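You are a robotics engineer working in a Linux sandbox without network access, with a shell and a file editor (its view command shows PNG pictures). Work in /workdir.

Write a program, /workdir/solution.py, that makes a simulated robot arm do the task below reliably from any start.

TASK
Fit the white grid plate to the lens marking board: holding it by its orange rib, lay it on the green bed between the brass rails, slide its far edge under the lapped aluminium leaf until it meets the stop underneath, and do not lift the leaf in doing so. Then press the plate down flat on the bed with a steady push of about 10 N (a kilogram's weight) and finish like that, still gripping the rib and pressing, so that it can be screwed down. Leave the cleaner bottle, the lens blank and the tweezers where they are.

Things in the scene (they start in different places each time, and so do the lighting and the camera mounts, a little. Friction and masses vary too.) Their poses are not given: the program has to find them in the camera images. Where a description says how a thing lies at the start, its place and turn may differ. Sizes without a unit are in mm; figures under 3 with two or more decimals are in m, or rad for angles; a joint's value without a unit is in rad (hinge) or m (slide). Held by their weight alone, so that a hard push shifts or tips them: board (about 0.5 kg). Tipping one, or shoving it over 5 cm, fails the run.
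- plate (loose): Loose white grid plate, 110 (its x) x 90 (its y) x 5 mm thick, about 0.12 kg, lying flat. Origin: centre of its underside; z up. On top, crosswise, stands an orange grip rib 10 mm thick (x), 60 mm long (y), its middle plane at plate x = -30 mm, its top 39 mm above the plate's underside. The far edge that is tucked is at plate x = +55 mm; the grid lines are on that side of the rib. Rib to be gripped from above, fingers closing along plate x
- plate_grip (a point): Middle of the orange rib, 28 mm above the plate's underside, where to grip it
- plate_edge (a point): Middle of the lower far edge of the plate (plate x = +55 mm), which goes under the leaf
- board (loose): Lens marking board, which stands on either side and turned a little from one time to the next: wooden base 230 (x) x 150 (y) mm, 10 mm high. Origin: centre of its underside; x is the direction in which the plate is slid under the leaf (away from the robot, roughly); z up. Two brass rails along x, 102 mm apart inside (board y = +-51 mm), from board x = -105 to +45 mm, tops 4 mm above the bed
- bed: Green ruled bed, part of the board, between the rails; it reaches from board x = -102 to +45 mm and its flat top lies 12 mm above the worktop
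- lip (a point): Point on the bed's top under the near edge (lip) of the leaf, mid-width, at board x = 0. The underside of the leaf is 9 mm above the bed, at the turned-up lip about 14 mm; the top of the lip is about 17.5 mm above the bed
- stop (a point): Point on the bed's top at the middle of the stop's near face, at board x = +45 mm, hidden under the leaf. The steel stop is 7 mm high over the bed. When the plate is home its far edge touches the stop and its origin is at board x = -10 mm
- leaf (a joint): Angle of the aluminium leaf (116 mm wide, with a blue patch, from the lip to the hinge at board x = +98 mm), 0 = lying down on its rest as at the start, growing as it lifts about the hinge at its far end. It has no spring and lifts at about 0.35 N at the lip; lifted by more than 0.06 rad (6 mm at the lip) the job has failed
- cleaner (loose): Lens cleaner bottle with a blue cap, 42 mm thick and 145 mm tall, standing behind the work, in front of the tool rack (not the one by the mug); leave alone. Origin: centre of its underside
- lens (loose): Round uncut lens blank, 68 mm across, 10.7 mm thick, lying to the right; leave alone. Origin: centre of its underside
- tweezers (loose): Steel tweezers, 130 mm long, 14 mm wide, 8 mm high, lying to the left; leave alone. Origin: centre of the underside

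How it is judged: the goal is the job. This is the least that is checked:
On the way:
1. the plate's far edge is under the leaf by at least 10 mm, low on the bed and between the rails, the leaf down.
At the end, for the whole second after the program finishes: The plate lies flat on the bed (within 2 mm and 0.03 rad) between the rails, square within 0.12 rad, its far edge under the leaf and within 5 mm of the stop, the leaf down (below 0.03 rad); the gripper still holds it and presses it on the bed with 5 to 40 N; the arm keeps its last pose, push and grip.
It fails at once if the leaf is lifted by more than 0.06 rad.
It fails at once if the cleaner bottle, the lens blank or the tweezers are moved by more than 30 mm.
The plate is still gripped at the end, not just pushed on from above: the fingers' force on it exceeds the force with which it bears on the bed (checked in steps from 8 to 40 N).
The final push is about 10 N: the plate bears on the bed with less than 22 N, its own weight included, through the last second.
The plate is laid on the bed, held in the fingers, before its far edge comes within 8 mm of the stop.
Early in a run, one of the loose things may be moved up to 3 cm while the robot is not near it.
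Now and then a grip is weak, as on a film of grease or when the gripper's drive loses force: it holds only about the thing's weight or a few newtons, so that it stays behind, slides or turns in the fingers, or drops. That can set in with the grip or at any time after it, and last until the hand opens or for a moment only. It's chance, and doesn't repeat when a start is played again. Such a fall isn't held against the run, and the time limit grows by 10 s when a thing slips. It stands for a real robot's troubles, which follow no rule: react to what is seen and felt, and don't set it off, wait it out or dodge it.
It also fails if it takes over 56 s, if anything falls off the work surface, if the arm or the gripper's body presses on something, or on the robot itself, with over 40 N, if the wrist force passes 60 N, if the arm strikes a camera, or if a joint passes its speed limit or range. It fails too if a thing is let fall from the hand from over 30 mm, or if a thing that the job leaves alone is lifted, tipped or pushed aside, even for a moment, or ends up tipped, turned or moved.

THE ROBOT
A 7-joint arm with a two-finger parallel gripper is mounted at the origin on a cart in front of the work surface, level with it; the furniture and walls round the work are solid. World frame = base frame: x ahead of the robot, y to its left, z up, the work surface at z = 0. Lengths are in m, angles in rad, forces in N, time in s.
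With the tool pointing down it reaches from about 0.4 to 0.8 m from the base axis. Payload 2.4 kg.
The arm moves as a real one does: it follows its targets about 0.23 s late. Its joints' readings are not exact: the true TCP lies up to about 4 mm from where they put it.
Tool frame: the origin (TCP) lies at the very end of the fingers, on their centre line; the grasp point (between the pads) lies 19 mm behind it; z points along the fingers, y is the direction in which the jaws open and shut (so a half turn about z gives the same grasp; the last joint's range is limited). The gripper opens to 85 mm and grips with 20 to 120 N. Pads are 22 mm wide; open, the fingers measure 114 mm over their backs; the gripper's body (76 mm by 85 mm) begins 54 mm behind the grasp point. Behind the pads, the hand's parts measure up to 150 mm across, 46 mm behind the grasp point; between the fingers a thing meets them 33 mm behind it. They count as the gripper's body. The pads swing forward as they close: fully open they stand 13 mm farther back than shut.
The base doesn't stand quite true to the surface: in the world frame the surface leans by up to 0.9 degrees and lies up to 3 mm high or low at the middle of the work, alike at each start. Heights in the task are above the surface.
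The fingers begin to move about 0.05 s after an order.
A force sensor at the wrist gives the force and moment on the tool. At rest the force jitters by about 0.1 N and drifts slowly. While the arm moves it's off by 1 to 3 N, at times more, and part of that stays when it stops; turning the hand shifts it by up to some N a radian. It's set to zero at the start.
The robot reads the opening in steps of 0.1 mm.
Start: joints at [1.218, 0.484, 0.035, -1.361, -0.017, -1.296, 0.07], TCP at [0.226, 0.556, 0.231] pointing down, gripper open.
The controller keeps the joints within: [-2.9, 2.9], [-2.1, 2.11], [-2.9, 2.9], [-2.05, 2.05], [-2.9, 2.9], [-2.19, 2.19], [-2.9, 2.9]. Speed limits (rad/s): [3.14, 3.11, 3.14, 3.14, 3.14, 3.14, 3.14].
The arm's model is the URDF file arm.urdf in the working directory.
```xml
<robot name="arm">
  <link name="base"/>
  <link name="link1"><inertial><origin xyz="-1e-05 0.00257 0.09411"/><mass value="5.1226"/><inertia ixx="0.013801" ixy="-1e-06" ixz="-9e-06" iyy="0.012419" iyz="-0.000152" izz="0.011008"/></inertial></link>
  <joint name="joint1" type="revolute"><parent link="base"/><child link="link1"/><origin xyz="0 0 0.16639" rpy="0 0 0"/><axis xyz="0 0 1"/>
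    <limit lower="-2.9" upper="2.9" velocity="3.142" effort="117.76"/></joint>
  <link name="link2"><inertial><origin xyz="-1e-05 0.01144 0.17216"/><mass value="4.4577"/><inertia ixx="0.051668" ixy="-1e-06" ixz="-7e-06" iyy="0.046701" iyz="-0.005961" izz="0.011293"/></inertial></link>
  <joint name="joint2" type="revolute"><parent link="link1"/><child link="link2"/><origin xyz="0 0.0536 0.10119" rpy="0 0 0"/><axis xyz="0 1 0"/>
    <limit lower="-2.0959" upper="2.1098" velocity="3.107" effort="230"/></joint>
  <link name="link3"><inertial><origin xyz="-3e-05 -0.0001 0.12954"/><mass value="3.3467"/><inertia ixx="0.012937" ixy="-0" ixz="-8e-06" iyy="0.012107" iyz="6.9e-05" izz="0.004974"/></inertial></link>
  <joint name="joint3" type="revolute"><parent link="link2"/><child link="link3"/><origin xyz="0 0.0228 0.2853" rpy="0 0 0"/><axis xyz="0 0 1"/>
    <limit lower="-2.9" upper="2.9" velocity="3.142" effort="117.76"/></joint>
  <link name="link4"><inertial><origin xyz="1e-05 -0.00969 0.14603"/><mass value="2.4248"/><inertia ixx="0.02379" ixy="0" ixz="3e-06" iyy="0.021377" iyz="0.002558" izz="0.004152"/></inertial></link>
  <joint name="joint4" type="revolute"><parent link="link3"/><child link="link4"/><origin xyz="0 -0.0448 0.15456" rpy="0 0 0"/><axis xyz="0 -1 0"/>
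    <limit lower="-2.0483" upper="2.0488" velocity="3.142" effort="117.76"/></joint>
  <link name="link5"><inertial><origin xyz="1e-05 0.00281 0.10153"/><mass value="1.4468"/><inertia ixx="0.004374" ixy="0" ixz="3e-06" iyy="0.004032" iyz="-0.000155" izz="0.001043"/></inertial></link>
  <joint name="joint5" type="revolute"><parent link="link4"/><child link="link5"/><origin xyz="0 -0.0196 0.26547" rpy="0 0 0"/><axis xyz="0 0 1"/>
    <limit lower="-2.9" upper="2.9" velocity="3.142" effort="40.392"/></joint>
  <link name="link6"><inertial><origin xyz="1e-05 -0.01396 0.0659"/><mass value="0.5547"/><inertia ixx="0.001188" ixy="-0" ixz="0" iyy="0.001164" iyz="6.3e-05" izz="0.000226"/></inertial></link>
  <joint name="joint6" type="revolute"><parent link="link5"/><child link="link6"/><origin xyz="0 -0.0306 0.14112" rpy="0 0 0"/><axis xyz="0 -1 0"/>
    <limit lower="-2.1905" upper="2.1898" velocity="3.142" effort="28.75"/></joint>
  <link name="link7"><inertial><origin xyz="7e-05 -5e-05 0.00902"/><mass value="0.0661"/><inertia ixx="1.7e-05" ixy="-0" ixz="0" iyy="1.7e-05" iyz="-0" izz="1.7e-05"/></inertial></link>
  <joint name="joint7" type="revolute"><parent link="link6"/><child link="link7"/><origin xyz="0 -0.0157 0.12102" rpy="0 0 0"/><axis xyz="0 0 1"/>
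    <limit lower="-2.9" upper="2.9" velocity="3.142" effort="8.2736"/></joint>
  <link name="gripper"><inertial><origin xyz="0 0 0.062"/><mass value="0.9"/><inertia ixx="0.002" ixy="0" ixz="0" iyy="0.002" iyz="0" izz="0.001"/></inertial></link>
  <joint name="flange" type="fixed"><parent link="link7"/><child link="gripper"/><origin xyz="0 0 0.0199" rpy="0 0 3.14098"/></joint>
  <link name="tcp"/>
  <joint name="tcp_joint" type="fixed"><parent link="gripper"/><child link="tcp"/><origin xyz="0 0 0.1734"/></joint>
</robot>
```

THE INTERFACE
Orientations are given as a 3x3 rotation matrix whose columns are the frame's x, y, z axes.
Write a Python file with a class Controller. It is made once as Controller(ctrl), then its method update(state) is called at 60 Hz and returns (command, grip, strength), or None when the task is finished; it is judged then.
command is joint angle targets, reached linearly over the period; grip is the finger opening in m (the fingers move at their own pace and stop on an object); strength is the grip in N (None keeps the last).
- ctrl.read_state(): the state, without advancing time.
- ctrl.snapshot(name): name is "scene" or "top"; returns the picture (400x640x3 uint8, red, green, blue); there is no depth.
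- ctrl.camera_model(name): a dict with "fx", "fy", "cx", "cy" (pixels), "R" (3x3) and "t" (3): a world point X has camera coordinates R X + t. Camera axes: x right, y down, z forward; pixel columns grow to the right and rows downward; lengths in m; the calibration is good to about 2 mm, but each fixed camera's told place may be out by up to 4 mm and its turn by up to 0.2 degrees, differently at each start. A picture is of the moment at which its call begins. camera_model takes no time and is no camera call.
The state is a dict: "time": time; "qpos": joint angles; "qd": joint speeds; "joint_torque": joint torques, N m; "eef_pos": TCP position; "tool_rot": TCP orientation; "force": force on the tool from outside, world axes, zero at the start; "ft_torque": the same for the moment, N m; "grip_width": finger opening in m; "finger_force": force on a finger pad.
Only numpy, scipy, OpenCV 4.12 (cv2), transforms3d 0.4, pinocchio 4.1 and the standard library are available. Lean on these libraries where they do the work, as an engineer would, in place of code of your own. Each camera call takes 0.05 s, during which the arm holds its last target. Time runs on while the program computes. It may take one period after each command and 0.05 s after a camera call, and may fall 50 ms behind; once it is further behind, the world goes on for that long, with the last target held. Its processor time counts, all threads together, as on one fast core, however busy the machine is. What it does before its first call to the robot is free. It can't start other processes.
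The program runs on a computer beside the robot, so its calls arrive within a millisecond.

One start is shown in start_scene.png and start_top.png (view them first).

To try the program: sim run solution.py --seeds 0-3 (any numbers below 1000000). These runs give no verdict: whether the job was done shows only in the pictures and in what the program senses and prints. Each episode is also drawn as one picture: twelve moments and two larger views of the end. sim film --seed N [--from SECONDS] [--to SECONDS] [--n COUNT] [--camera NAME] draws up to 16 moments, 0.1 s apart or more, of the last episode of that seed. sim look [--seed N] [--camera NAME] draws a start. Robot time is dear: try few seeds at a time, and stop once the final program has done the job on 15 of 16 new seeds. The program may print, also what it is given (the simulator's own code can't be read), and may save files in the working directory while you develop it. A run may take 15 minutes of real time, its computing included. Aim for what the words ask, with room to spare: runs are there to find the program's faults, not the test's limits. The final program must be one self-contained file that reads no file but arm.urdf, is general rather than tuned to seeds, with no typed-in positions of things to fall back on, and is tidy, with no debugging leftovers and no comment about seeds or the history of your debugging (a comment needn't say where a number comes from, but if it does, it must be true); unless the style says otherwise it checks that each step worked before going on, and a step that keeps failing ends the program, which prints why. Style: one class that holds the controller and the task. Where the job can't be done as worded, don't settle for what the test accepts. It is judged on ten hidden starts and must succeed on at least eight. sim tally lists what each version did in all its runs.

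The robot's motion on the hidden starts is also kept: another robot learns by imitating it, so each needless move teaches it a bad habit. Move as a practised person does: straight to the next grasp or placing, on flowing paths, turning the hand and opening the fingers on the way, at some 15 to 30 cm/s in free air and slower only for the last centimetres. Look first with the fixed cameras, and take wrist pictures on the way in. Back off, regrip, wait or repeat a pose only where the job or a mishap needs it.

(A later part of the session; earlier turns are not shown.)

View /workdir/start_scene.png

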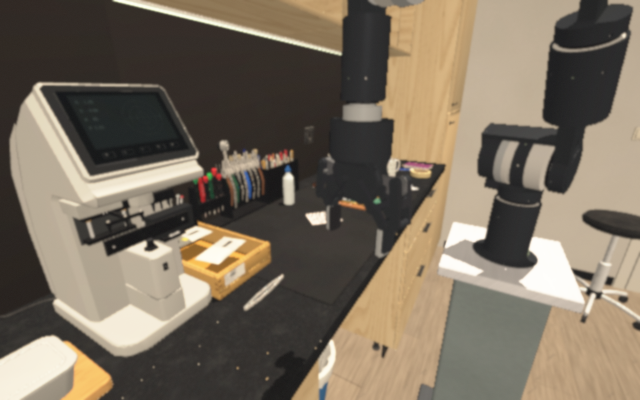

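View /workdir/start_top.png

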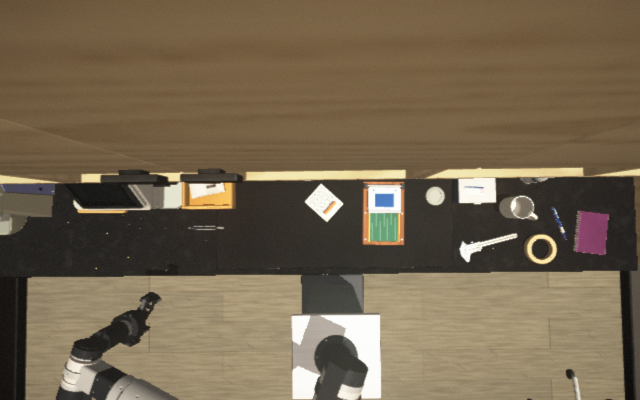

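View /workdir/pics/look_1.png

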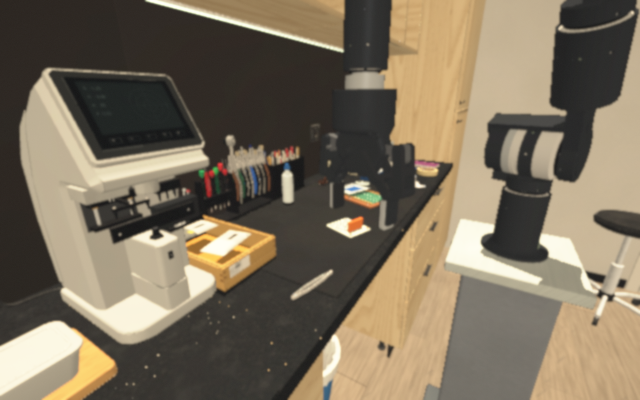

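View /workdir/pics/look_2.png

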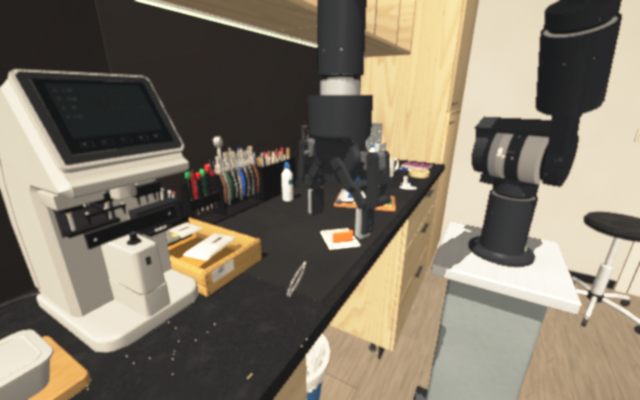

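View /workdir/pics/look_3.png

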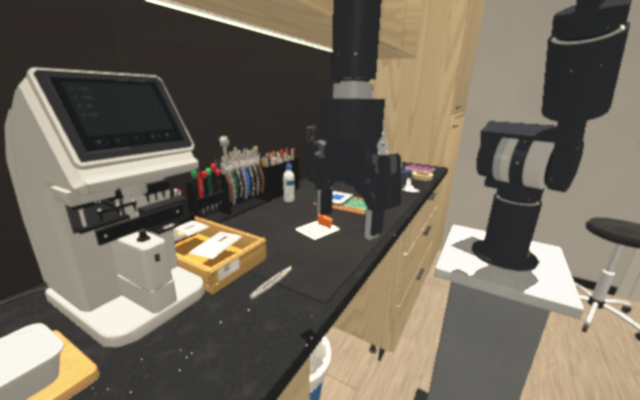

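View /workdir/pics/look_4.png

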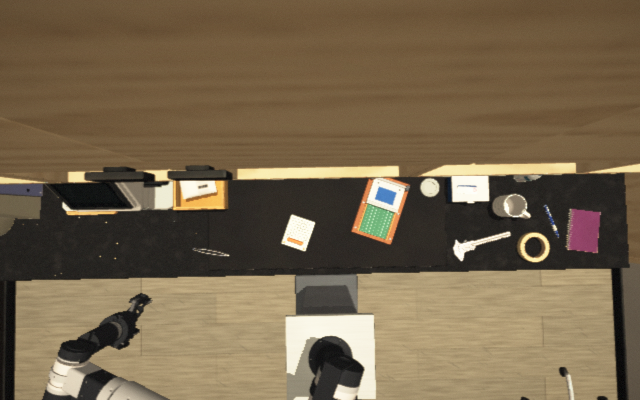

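```bash
cd /workdir; rm dev/g_*; sed -i 's/print(st.*//; s/g_%d_%d.pkl.%(k,int(d\[.top.\].sum()))/g_%02d.pkl\x27%k/' dev/grab.py; cat dev/grab.py; for s in 0 1 2 3 4 5 6 7 8 9 10 11; do sim run dev/grab.py --seeds $s >/dev/null; done; ls dev
cat > dev/rect.py <<'E'
import numpy as np,cv2,pickle,glob
T=[];S=[]
for f in sorted(glob.glob('dev/g_*.pkl')):
    d=pickle.load(open(f,'rb'))
    for n in('top','scene'):
        m=d[n+'_m'];print(n,np.round(-m['R'].T@m['t'],3),end=' ')
    print()
    m=d['top_m']
    xs=0.75-np.arange(450)*0.001; ys=0.35-np.arange(700)*0.001
    X,Y=np.meshgrid(xs,ys,indexing='ij')
    P=np.stack([X,Y,0*X+0.01],-1)@m['R'].T+m['t']
    u=(m['fx']*P[...,0]/P[...,2]+m['cx']).astype('f4');v=(m['fy']*P[...,1]/P[...,2]+m['cy']).astype('f4')
    T.append(cv2.remap(d['top'],u,v,cv2.INTER_CUBIC))
cv2.imwrite('dev/o.png',np.vstack([np.hstack(T[i:i+3]) for i in range(0,12,3)])[...,::-1])
E
python dev/rect.py
```

View /workdir/dev/o.png

```text
import numpy as np, pickle, time, os
class Controller:
    def __init__(s, ctrl):
        st=ctrl.read_state()
        d={'state':st}
        for n in ('top','scene'):
            d[n]=ctrl.snapshot(n); d[n+'_m']=ctrl.camera_model(n)
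        k=len([f for f in os.listdir('/workdir/dev') if f.startswith('g_')])
        pickle.dump(d,open('/workdir/dev/g_%02d.pkl'%k,'wb'))
        
    def update(s, st): return None
g_00.pkl
g_01.pkl
g_02.pkl
g_03.pkl
g_04.pkl
g_05.pkl
g_06.pkl
g_07.pkl
g_08.pkl
g_09.pkl
g_10.pkl
g_11.pkl
grab.py
top [0.496 0.046 1.362] scene [0.073 0.878 0.39 ] 
top [0.499 0.034 1.36 ] scene [0.088 0.896 0.395] 
top [0.483 0.028 1.386] scene [0.068 0.876 0.401] 
top [0.498 0.027 1.382] scene [0.077 0.887 0.405] 
top [0.5   0.033 1.357] scene [0.084 0.899 0.414] 
top [0.474 0.033 1.386] scene [0.078 0.904 0.392] 
top [0.483 0.014 1.386] scene [0.09  0.904 0.416] 
top [0.5   0.044 1.356] scene [0.059 0.883 0.388] 
top [0.473 0.041 1.376] scene [0.056 0.896 0.411] 
top [0.47  0.027 1.382] scene [0.07  0.909 0.391] 
top [0.486 0.031 1.389] scene [0.059 0.897 0.389] 
top [0.476 0.032 1.356] scene [0.06  0.901 0.412]
```

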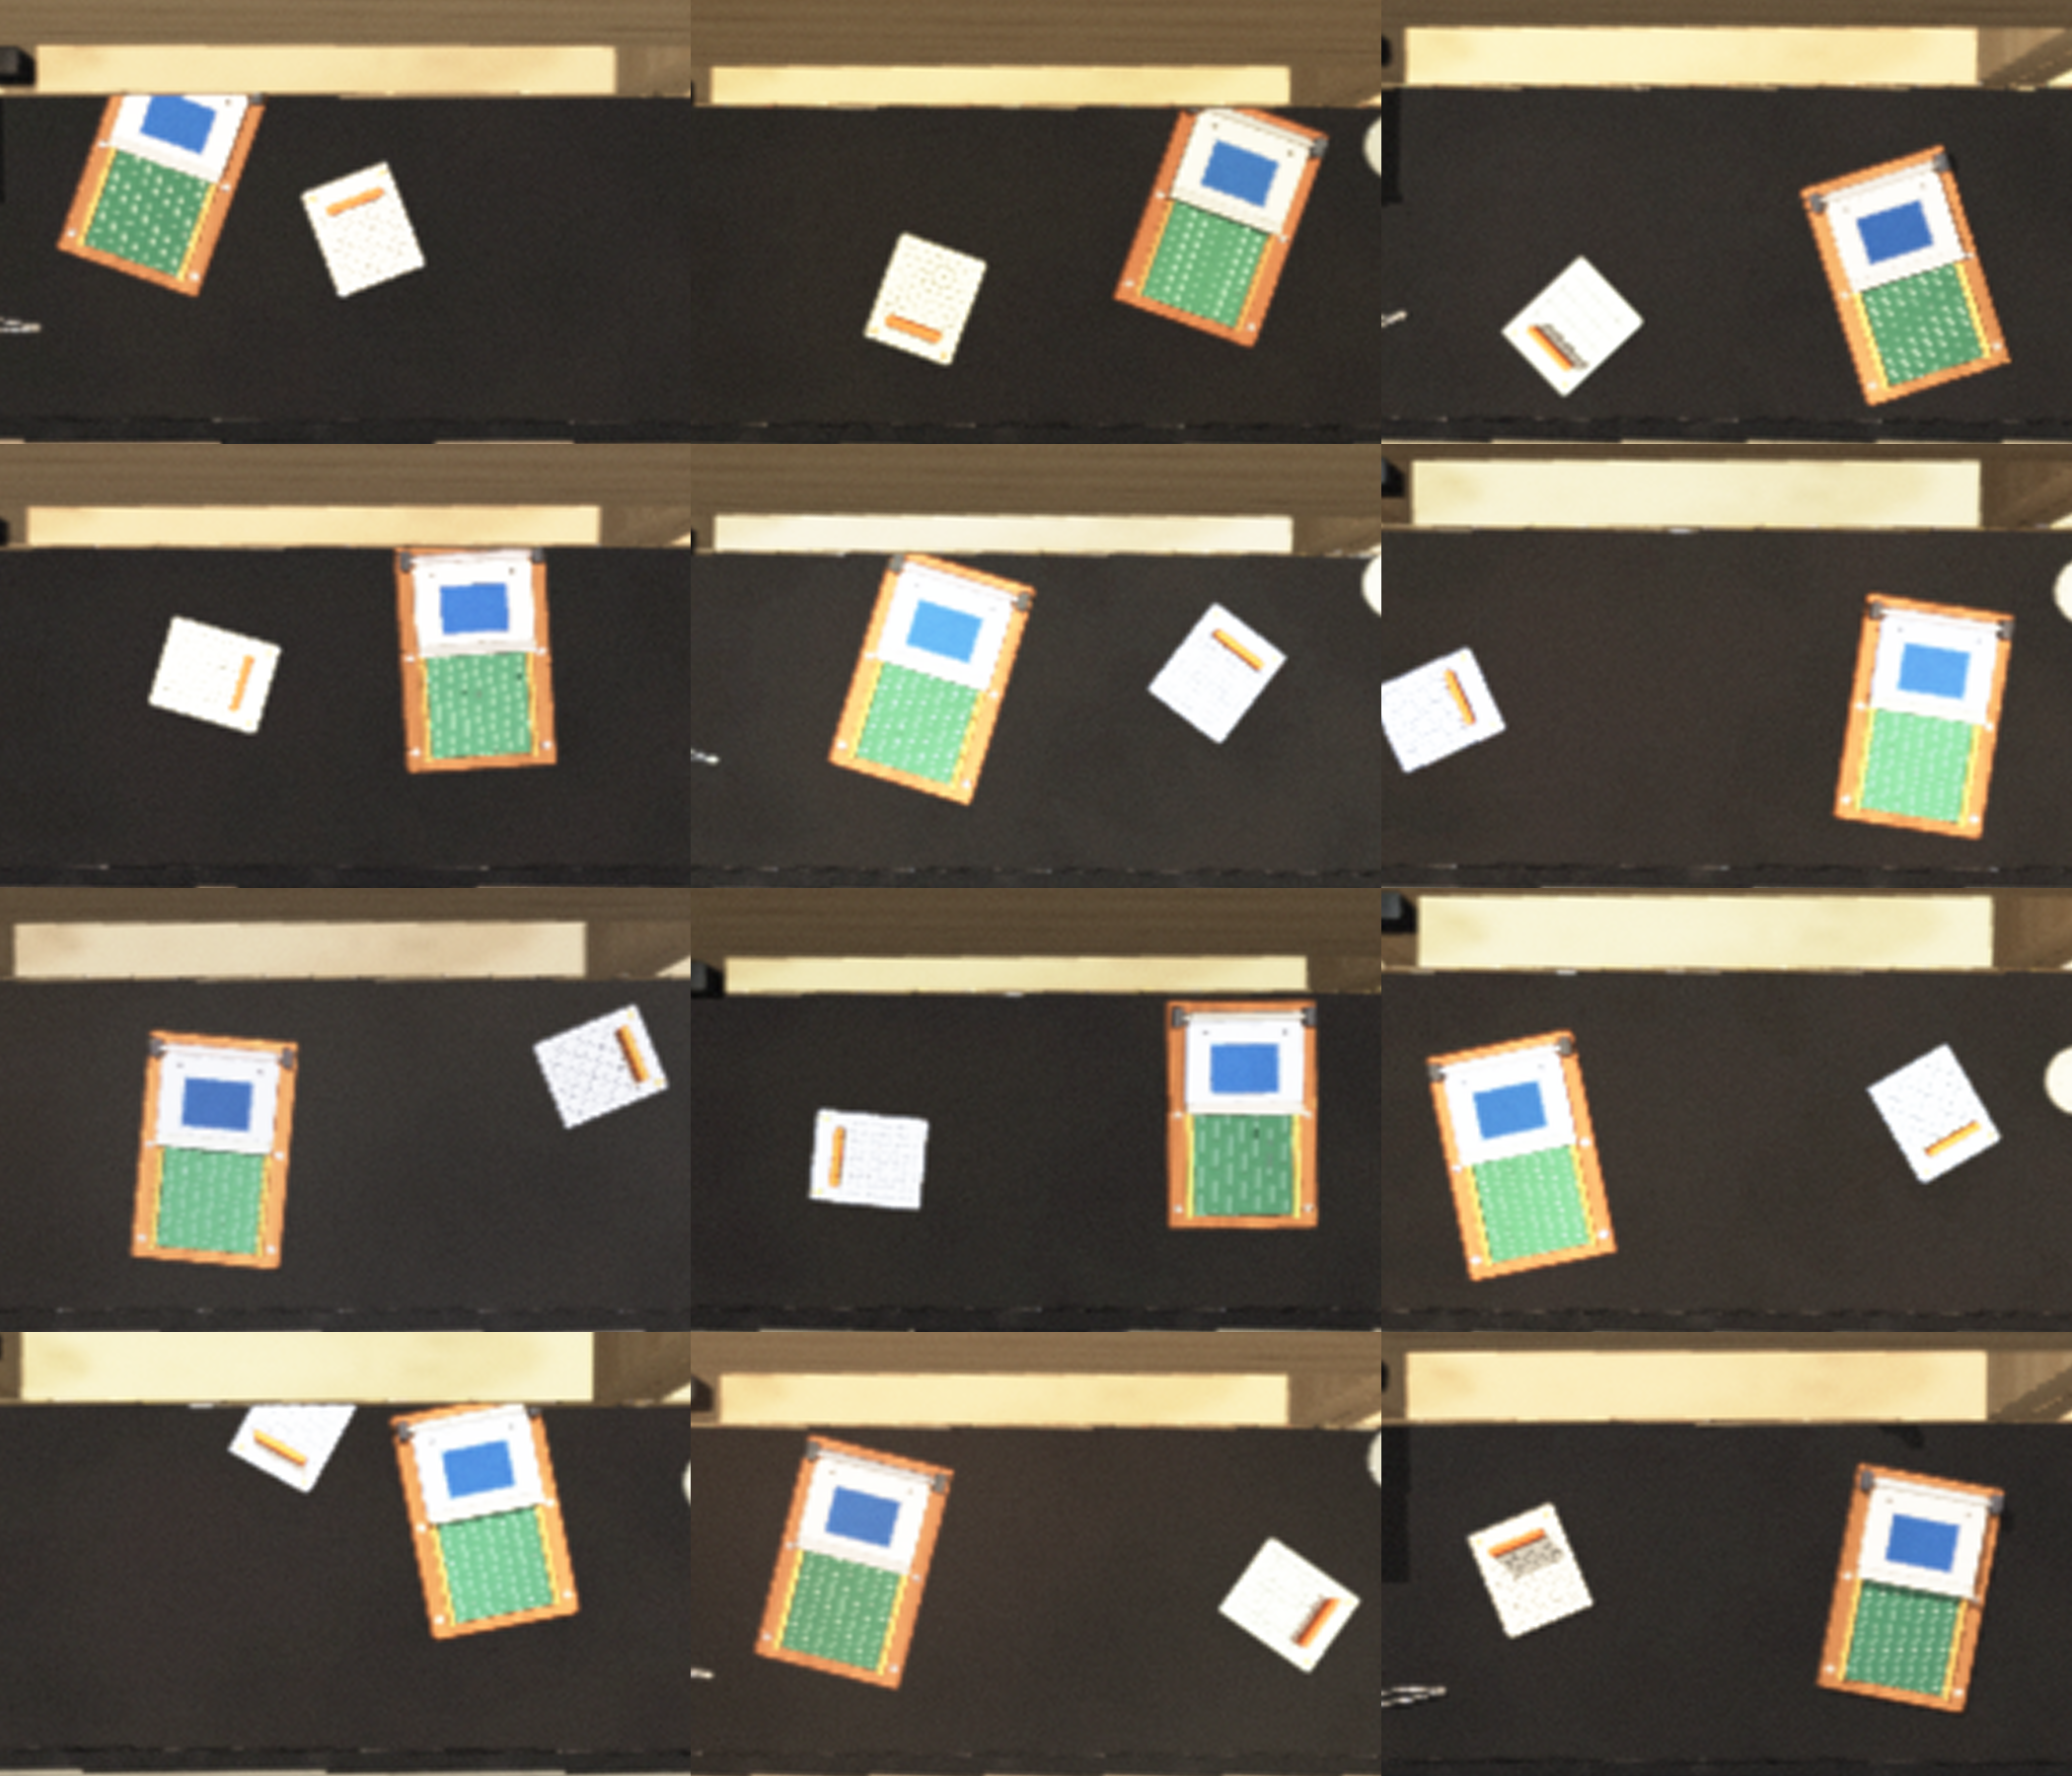

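```bash
cd /workdir; cat > dev/reach.py <<'E'
import numpy as np,pinocchio as pin,pickle,cv2
from scipy.optimize import minimize
m=pin.buildModelFromUrdf('arm.urdf');d=m.createData();f=m.getFrameId('tcp')
def fk(q): pin.framesForwardKinematics(m,d,q);return d.oMf[f].copy()
lim=np.array([2.9,2.09,2.9,2.03,2.9,2.18,2.9])
for z in (0.025,0.06,0.1):
  for q3 in (0,-.3,.3,-.6,.6,-1,1,-1.4,1.4):
    b=[(-l,l) for l in lim];b[2]=(q3,q3)
    r=minimize(lambda q:np.hypot(*fk(q).translation[:2]),[0,.4,q3,-1.9,0,-.9,0],bounds=b,constraints={'type':'eq','fun':lambda q:np.r_[fk(q).translation[2]-z,fk(q).rotation[:2,2],fk(q).translation[1]]},method='SLSQP')
    print(z,q3,round(r.fun,4),np.round(r.x,2))
D=pickle.load(open('dev/g_03.pkl','rb'))
a=cv2.resize(D['top'][160:280,230:450],None,fx=6,fy=6,interpolation=cv2.INTER_NEAREST)
b=cv2.resize(D['scene'][0:260,200:420],None,fx=3,fy=3,interpolation=cv2.INTER_CUBIC)[:720]
cv2.imwrite('dev/o.png',np.hstack([a,b])[...,::-1])
for n in ('top','scene'):print(D[n+'_m'])
E
python dev/reach.py
```

View /workdir/dev/o.png

```text
0.025 0 0.443 [ 0.08  0.46  0.   -2.03 -0.   -0.65 -0.  ]
0.025 -0.3 0.4151 [ 0.33  0.5  -0.3  -2.03  0.24 -0.65 -0.  ]
0.025 0.3 0.4703 [-0.17  0.46  0.3  -2.03 -0.21 -0.68 -0.  ]
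0.025 -0.6 0.3882 [ 0.57  0.58 -0.6  -2.03  0.51 -0.68  0.  ]
0.025 0.6 0.4956 [-0.41  0.49  0.6  -2.03 -0.4  -0.74  0.  ]
0.025 -1 0.3586 [ 0.83  0.82 -1.   -2.03  0.96 -0.85 -0.  ]
0.025 1 0.5242 [-0.7   0.6   1.   -2.03 -0.67 -0.88 -0.  ]
0.025 -1.4 0.1182 [ 2.9   1.4  -1.4  -2.03  0.72 -1.94 -0.  ]
0.025 1.4 0.5438 [-0.93  0.87  1.4  -2.03 -0.97 -1.16 -0.  ]
0.06 0 0.4359 [ 0.08  0.38  0.   -2.03 -0.   -0.73 -0.  ]
0.06 -0.3 0.4099 [ 0.34  0.41 -0.3  -2.03  0.18 -0.73  0.  ]
0.06 0.3 0.4617 [-0.17  0.38  0.3  -2.03 -0.16 -0.76  0.  ]
0.06 -0.6 0.3848 [ 0.59  0.48 -0.6  -2.03  0.4  -0.74 -0.  ]
0.06 0.6 0.4861 [-0.42  0.4   0.6  -2.03 -0.31 -0.8  -0.  ]
0.06 -1 0.3551 [ 0.86  0.7  -1.   -2.03  0.79 -0.86 -0.  ]
0.06 1 0.5144 [-0.71  0.5   1.   -2.03 -0.54 -0.9  -0.  ]
0.06 -1.4 0.0859 [ 2.9   1.17 -1.4  -2.03  0.43 -1.97 -0.  ]
0.06 1.4 0.5354 [-0.95  0.74  1.4  -2.03 -0.83 -1.13 -0.  ]
0.1 0 0.4241 [ 0.08  0.28  0.   -2.03  0.   -0.83 -0.  ]
0.1 -0.3 0.3998 [ 0.35  0.31 -0.3  -2.03  0.12 -0.82 -0.  ]
0.1 0.3 0.4486 [-0.18  0.28  0.3  -2.03 -0.11 -0.84  0.  ]
0.1 -0.6 0.3765 [ 0.61  0.37 -0.6  -2.03  0.28 -0.82  0.  ]
0.1 0.6 0.472 [-0.42  0.3   0.6  -2.03 -0.22 -0.87  0.  ]
0.1 -1 0.3482 [ 0.91  0.55 -1.   -2.03  0.6  -0.89  0.  ]
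0.1 1 0.4997 [-0.73  0.38  1.   -2.03 -0.4  -0.94 -0.  ]
0.1 -1.4 0.0534 [ 2.9   0.91 -1.4  -2.03  0.12 -2.01 -0.  ]
0.1 1.4 0.5216 [-0.97  0.59  1.4  -2.03 -0.66 -1.1  -0.  ]
{'fx': 373.81901210623846, 'fy': 373.81901210623846, 'cx': 323.22738720146157, 'cy': 200.42959270489015, 'R': array([[-1.25745583e-02, -9.99920586e-01, -8.38450200e-04],
       [-9.98465439e-01,  1.26014766e-02, -5.39255963e-02],
       [ 5.39318796e-02,  1.59072990e-04, -9.98544604e-01]]), 't': array([0.03463004, 0.57177257, 1.35264885])}
{'fx': 295.8142183778787, 'fy': 295.8142183778787, 'cx': 318.71505691960607, 'cy': 200.1334895917727, 'R': array([[-0.86053363, -0.50911927,  0.01671629],
       [-0.18083166,  0.274641  , -0.94438987],
       [ 0.4762161 , -0.81570209, -0.32840269]]), 't': array([0.51155512, 0.15247214, 0.81999858])}
```

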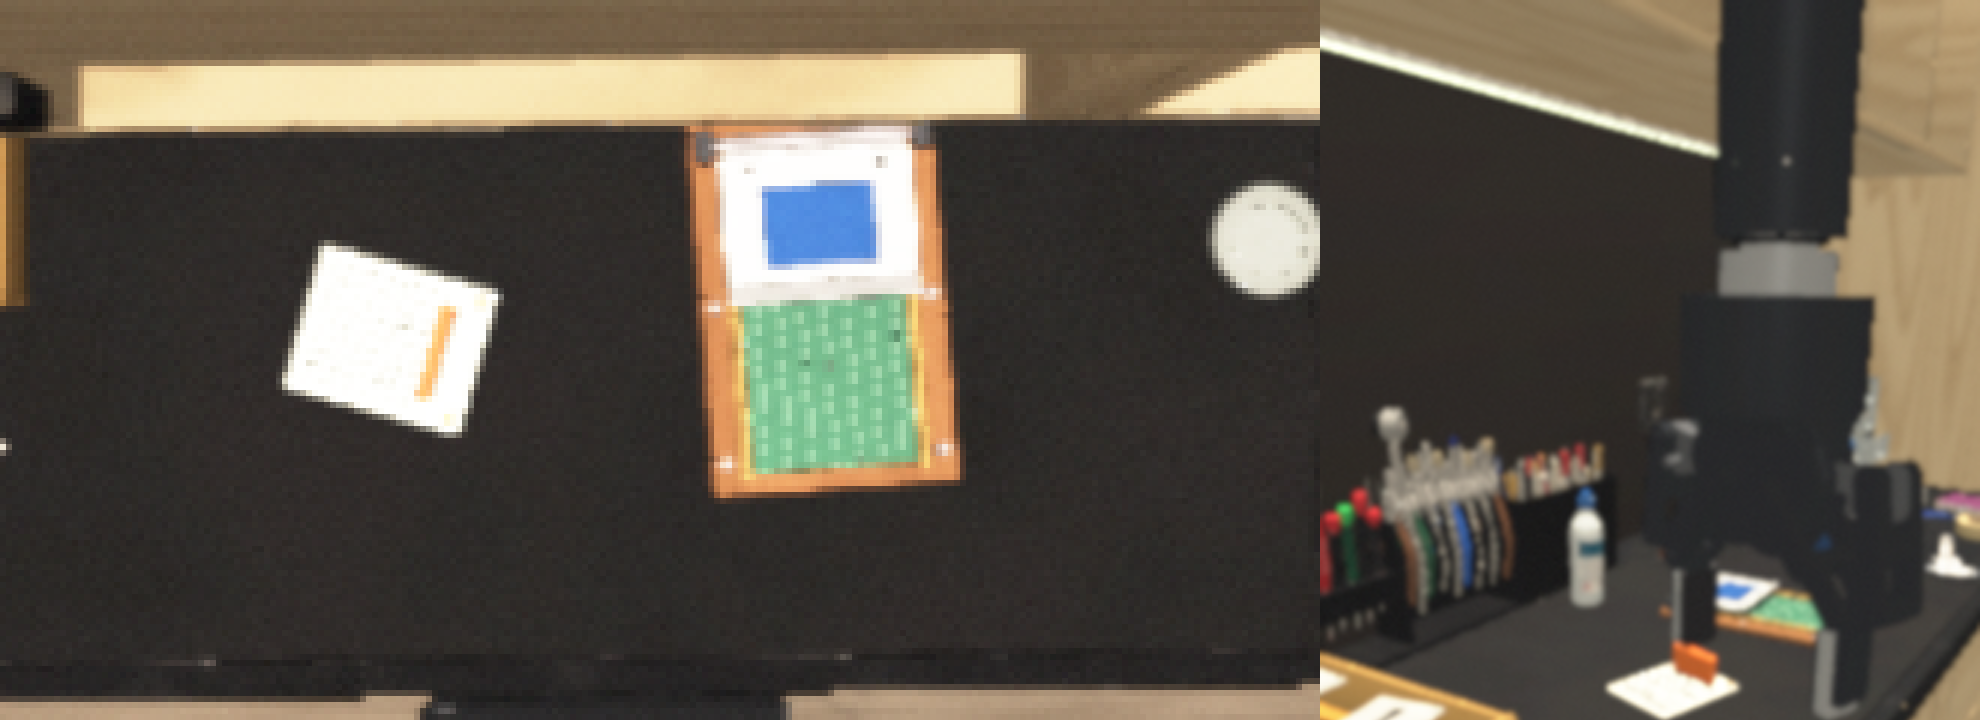

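```bash
cd /workdir; cat > dev/tri.py <<'E'
import numpy as np,pickle,cv2,glob
D=pickle.load(open('dev/g_03.pkl','rb'))
def ray(m,u,v): return -m['R'].T@m['t'], m['R'].T@np.array([(u-m['cx'])/m['fx'],(v-m['cy'])/m['fy'],1])
def tri(a,b):
    (c,d),(e,f)=ray(D['top_m'],*a),ray(D['scene_m'],*b)
    s=np.linalg.solve(np.c_[d[[0,2]],-f[[0,2]]],(e-c)[[0,2]]);return e+s[1]*f
print('strip',tri((330,180),(201,13)),tri((330,180),(332,50)),'shelf front',tri((330,180),(418,57)))
c,d=ray(D['scene_m'],289,201);print('bottle',c-d*c[2]/d[2])
c,d=ray(D['top_m'],330,171);print(c,d)
ims=[pickle.load(open(f,'rb'))['scene'] for f in sorted(glob.glob('dev/g_*'))]
cv2.imwrite('dev/o.png',np.vstack([np.hstack([cv2.resize(i[0:280,200:460],None,fx=2,fy=2,interpolation=cv2.INTER_CUBIC) for i in ims[k:k+4]]) for k in (0,4,8)])[...,::-1])
E
python dev/tri.py
```

View /workdir/dev/o.png

```text
strip [0.5889594  0.4559448  0.54861298] [ 0.58867399 -0.05733465  0.5512375 ] shelf front [ 0.57802898 -1.15179159  0.64912415]
bottle [ 7.60813911e-01 -4.12576956e-02  5.55111512e-17]
[0.49837971 0.02720694 1.38154242] [ 0.1323101  -0.01894892 -0.9943144 ]
```

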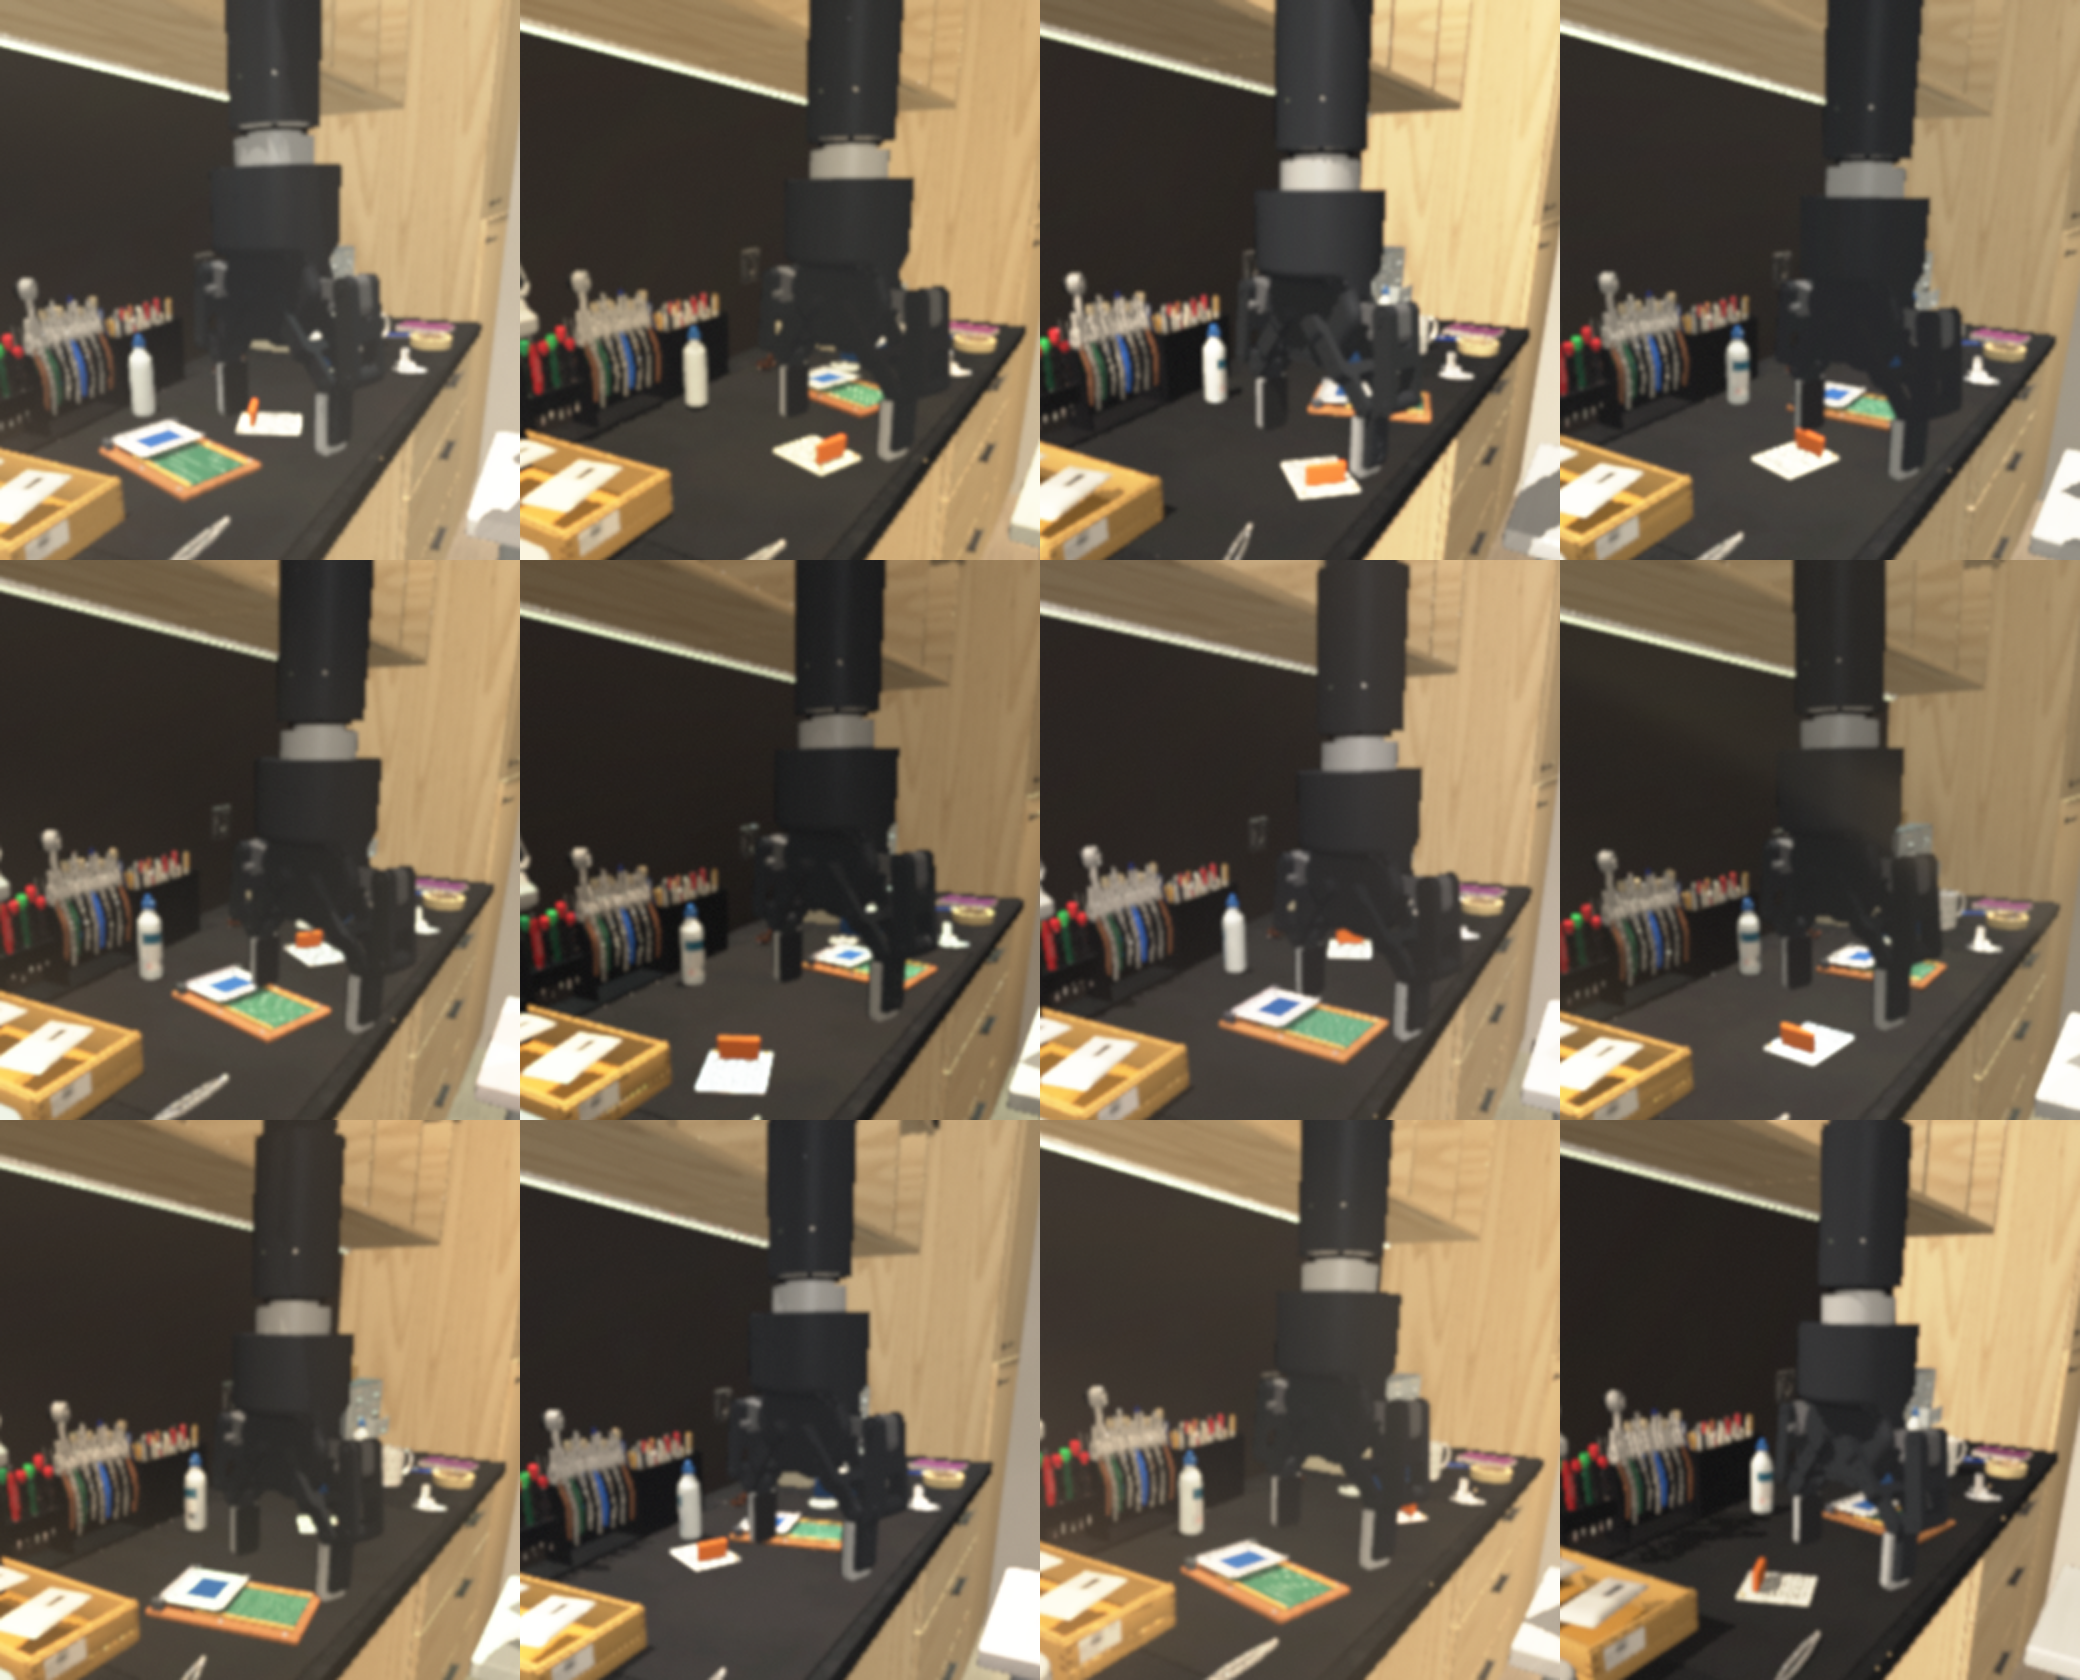

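```bash
cd /workdir; mkdir -p dev/looks; for s in $(seq 12 71); do p=$(sim look --seed $s --camera top | awk '{print $2}'); mv $p dev/looks/t_$s.png; done; python - <<'E'
import cv2,numpy as np
T=[]
for s in range(12,72):
    a=cv2.resize(cv2.imread(f'dev/looks/t_{s}.png')[160:280,215:450],None,fx=1.4,fy=1.4,interpolation=cv2.INTER_CUBIC)
    cv2.putText(a,str(s),(3,14),0,.5,(0,0,255),2);T.append(a)
cv2.imwrite('dev/o.png',np.vstack([np.hstack(T[i:i+6]) for i in range(0,60,6)]))
E
```

View /workdir/dev/o.png

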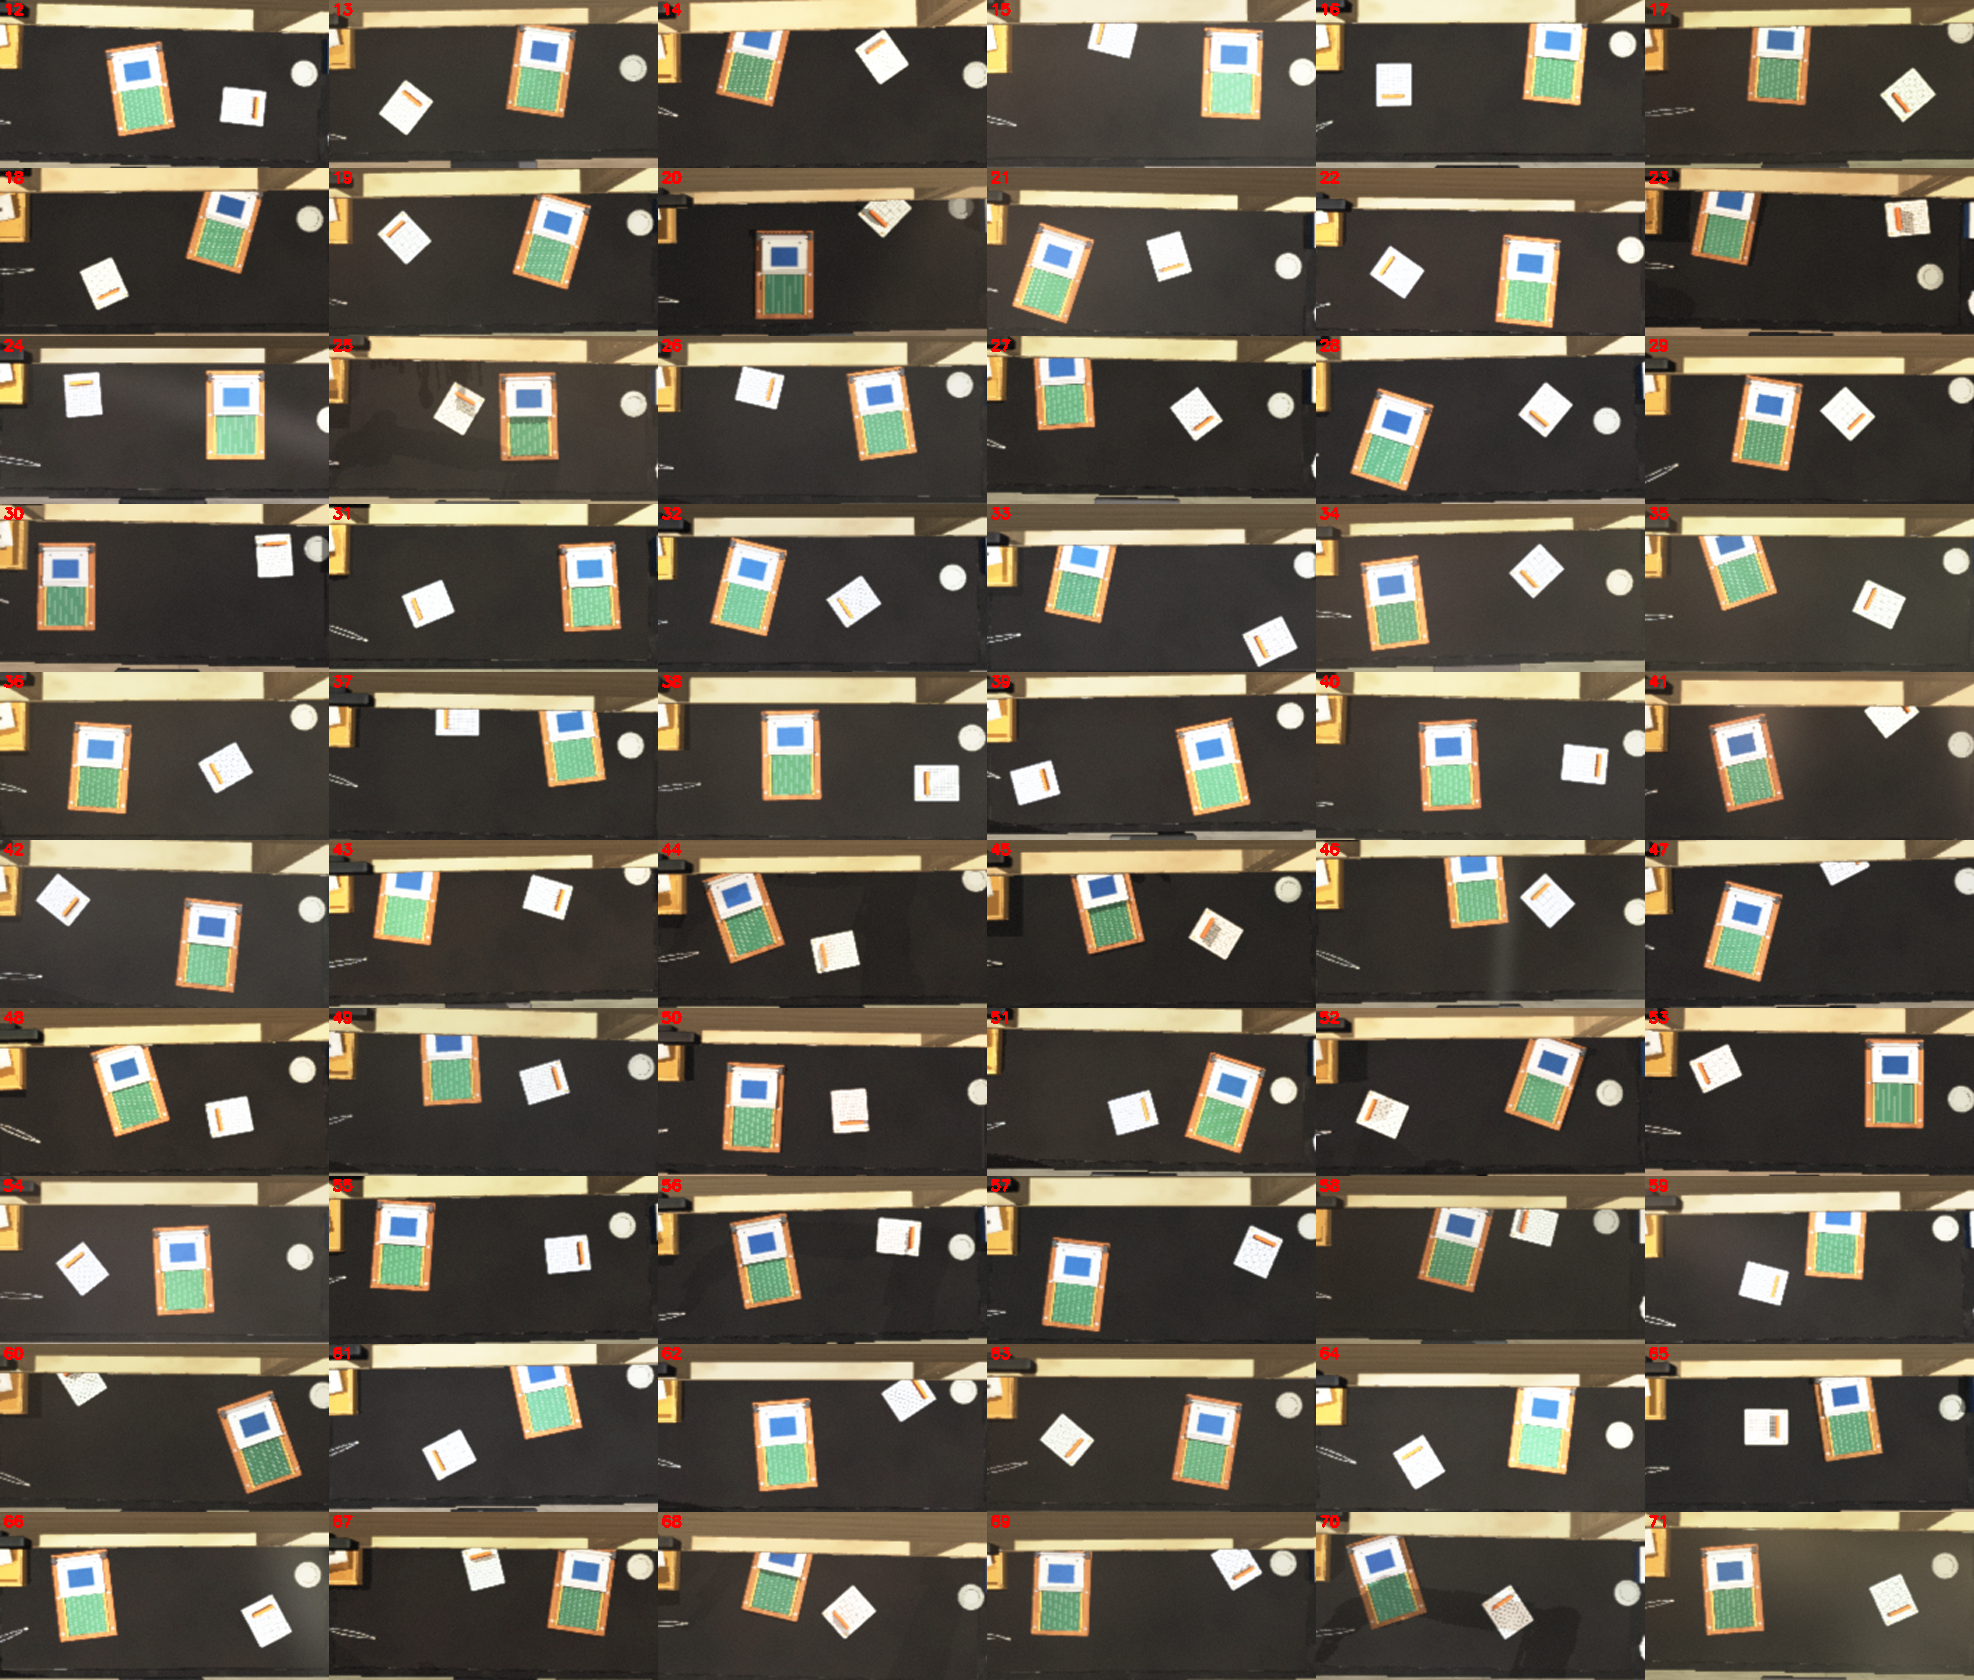

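```bash
cd /workdir; k=12; for s in 20 23 30 37 41 47 58 60 70; do sim run dev/grab.py --seeds $s >/dev/null; mv dev/g_12.pkl dev/h_$s.pkl; done
cat > dev/patch.py <<'E'
import numpy as np,cv2,pickle,glob
# board-frame average picture, to measure the blue patch
acc=[]
for k in (2,4,5,6,7,8,10,11):
    d=pickle.load(open('dev/g_%02d.pkl'%k,'rb'));m=d['top_m']
    def rect(P):
        P=P@m['R'].T+m['t']
        return cv2.remap(d['top'],(m['fx']*P[...,0]/P[...,2]+m['cx']).astype('f4'),(m['fy']*P[...,1]/P[...,2]+m['cy']).astype('f4'),cv2.INTER_CUBIC)
    X,Y=np.meshgrid(.3+np.arange(680)*.0005,-.35+np.arange(1400)*.0005)
    im=rect(np.stack([X,Y,0*X+.01],-1)).astype(int)
    c,_=cv2.findContours((im.max(-1)>135).astype('u1'),0,1)
    c=max(c,key=cv2.contourArea);(cx,cy),(w,h),a=cv2.minAreaRect(c)
    if w<h:a-=90
    print(w/2,h/2,a);a=np.radians(a)
    x,y=np.meshgrid(np.arange(-520,520)*.00025,np.arange(-360,360)*.00025)
    P=np.stack([.3+cx*.0005+x*np.cos(a)-y*np.sin(a),-.35+cy*.0005+x*np.sin(a)+y*np.cos(a),np.where((x>-.002)&(abs(y)<.058),.023,.011)],-1)
    acc.append(rect(P))
A=np.mean(acc,0);cv2.imwrite('dev/o.png',A[...,::-1])
b=A[...,2]-A[...,0];yy,xx=np.nonzero(b>b.max()/2);print('blue',(np.percentile(xx,[.2,99.8])-520)/4,(np.percentile(yy,[.2,99.8])-360)/4)
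E
python dev/patch.py
```

View /workdir/dev/o.png

```text
232.99046325683594 154.25070190429688 17.379981994628906
160.98199462890625 249.07611083984375 -16.898651123046875
153.66123962402344 232.11288452148438 -8.781158447265625
153.1743621826172 232.2232208251953 -4.932090759277344
230.40725708007812 151.75770568847656 0.2264643758535385
233.12979125976562 153.9728546142578 11.481990814208984
153.87005615234375 231.99948120117188 -14.241355895996094
152.19224548339844 231.02432250976562 -10.750968933105469
blue [22. 69.] [-33.5  32.5]
[ WARN:0@2.381] global loadsave.cpp:1063 imwrite_ Unsupported depth image for selected encoder is fallbacked to CV_8U.
```

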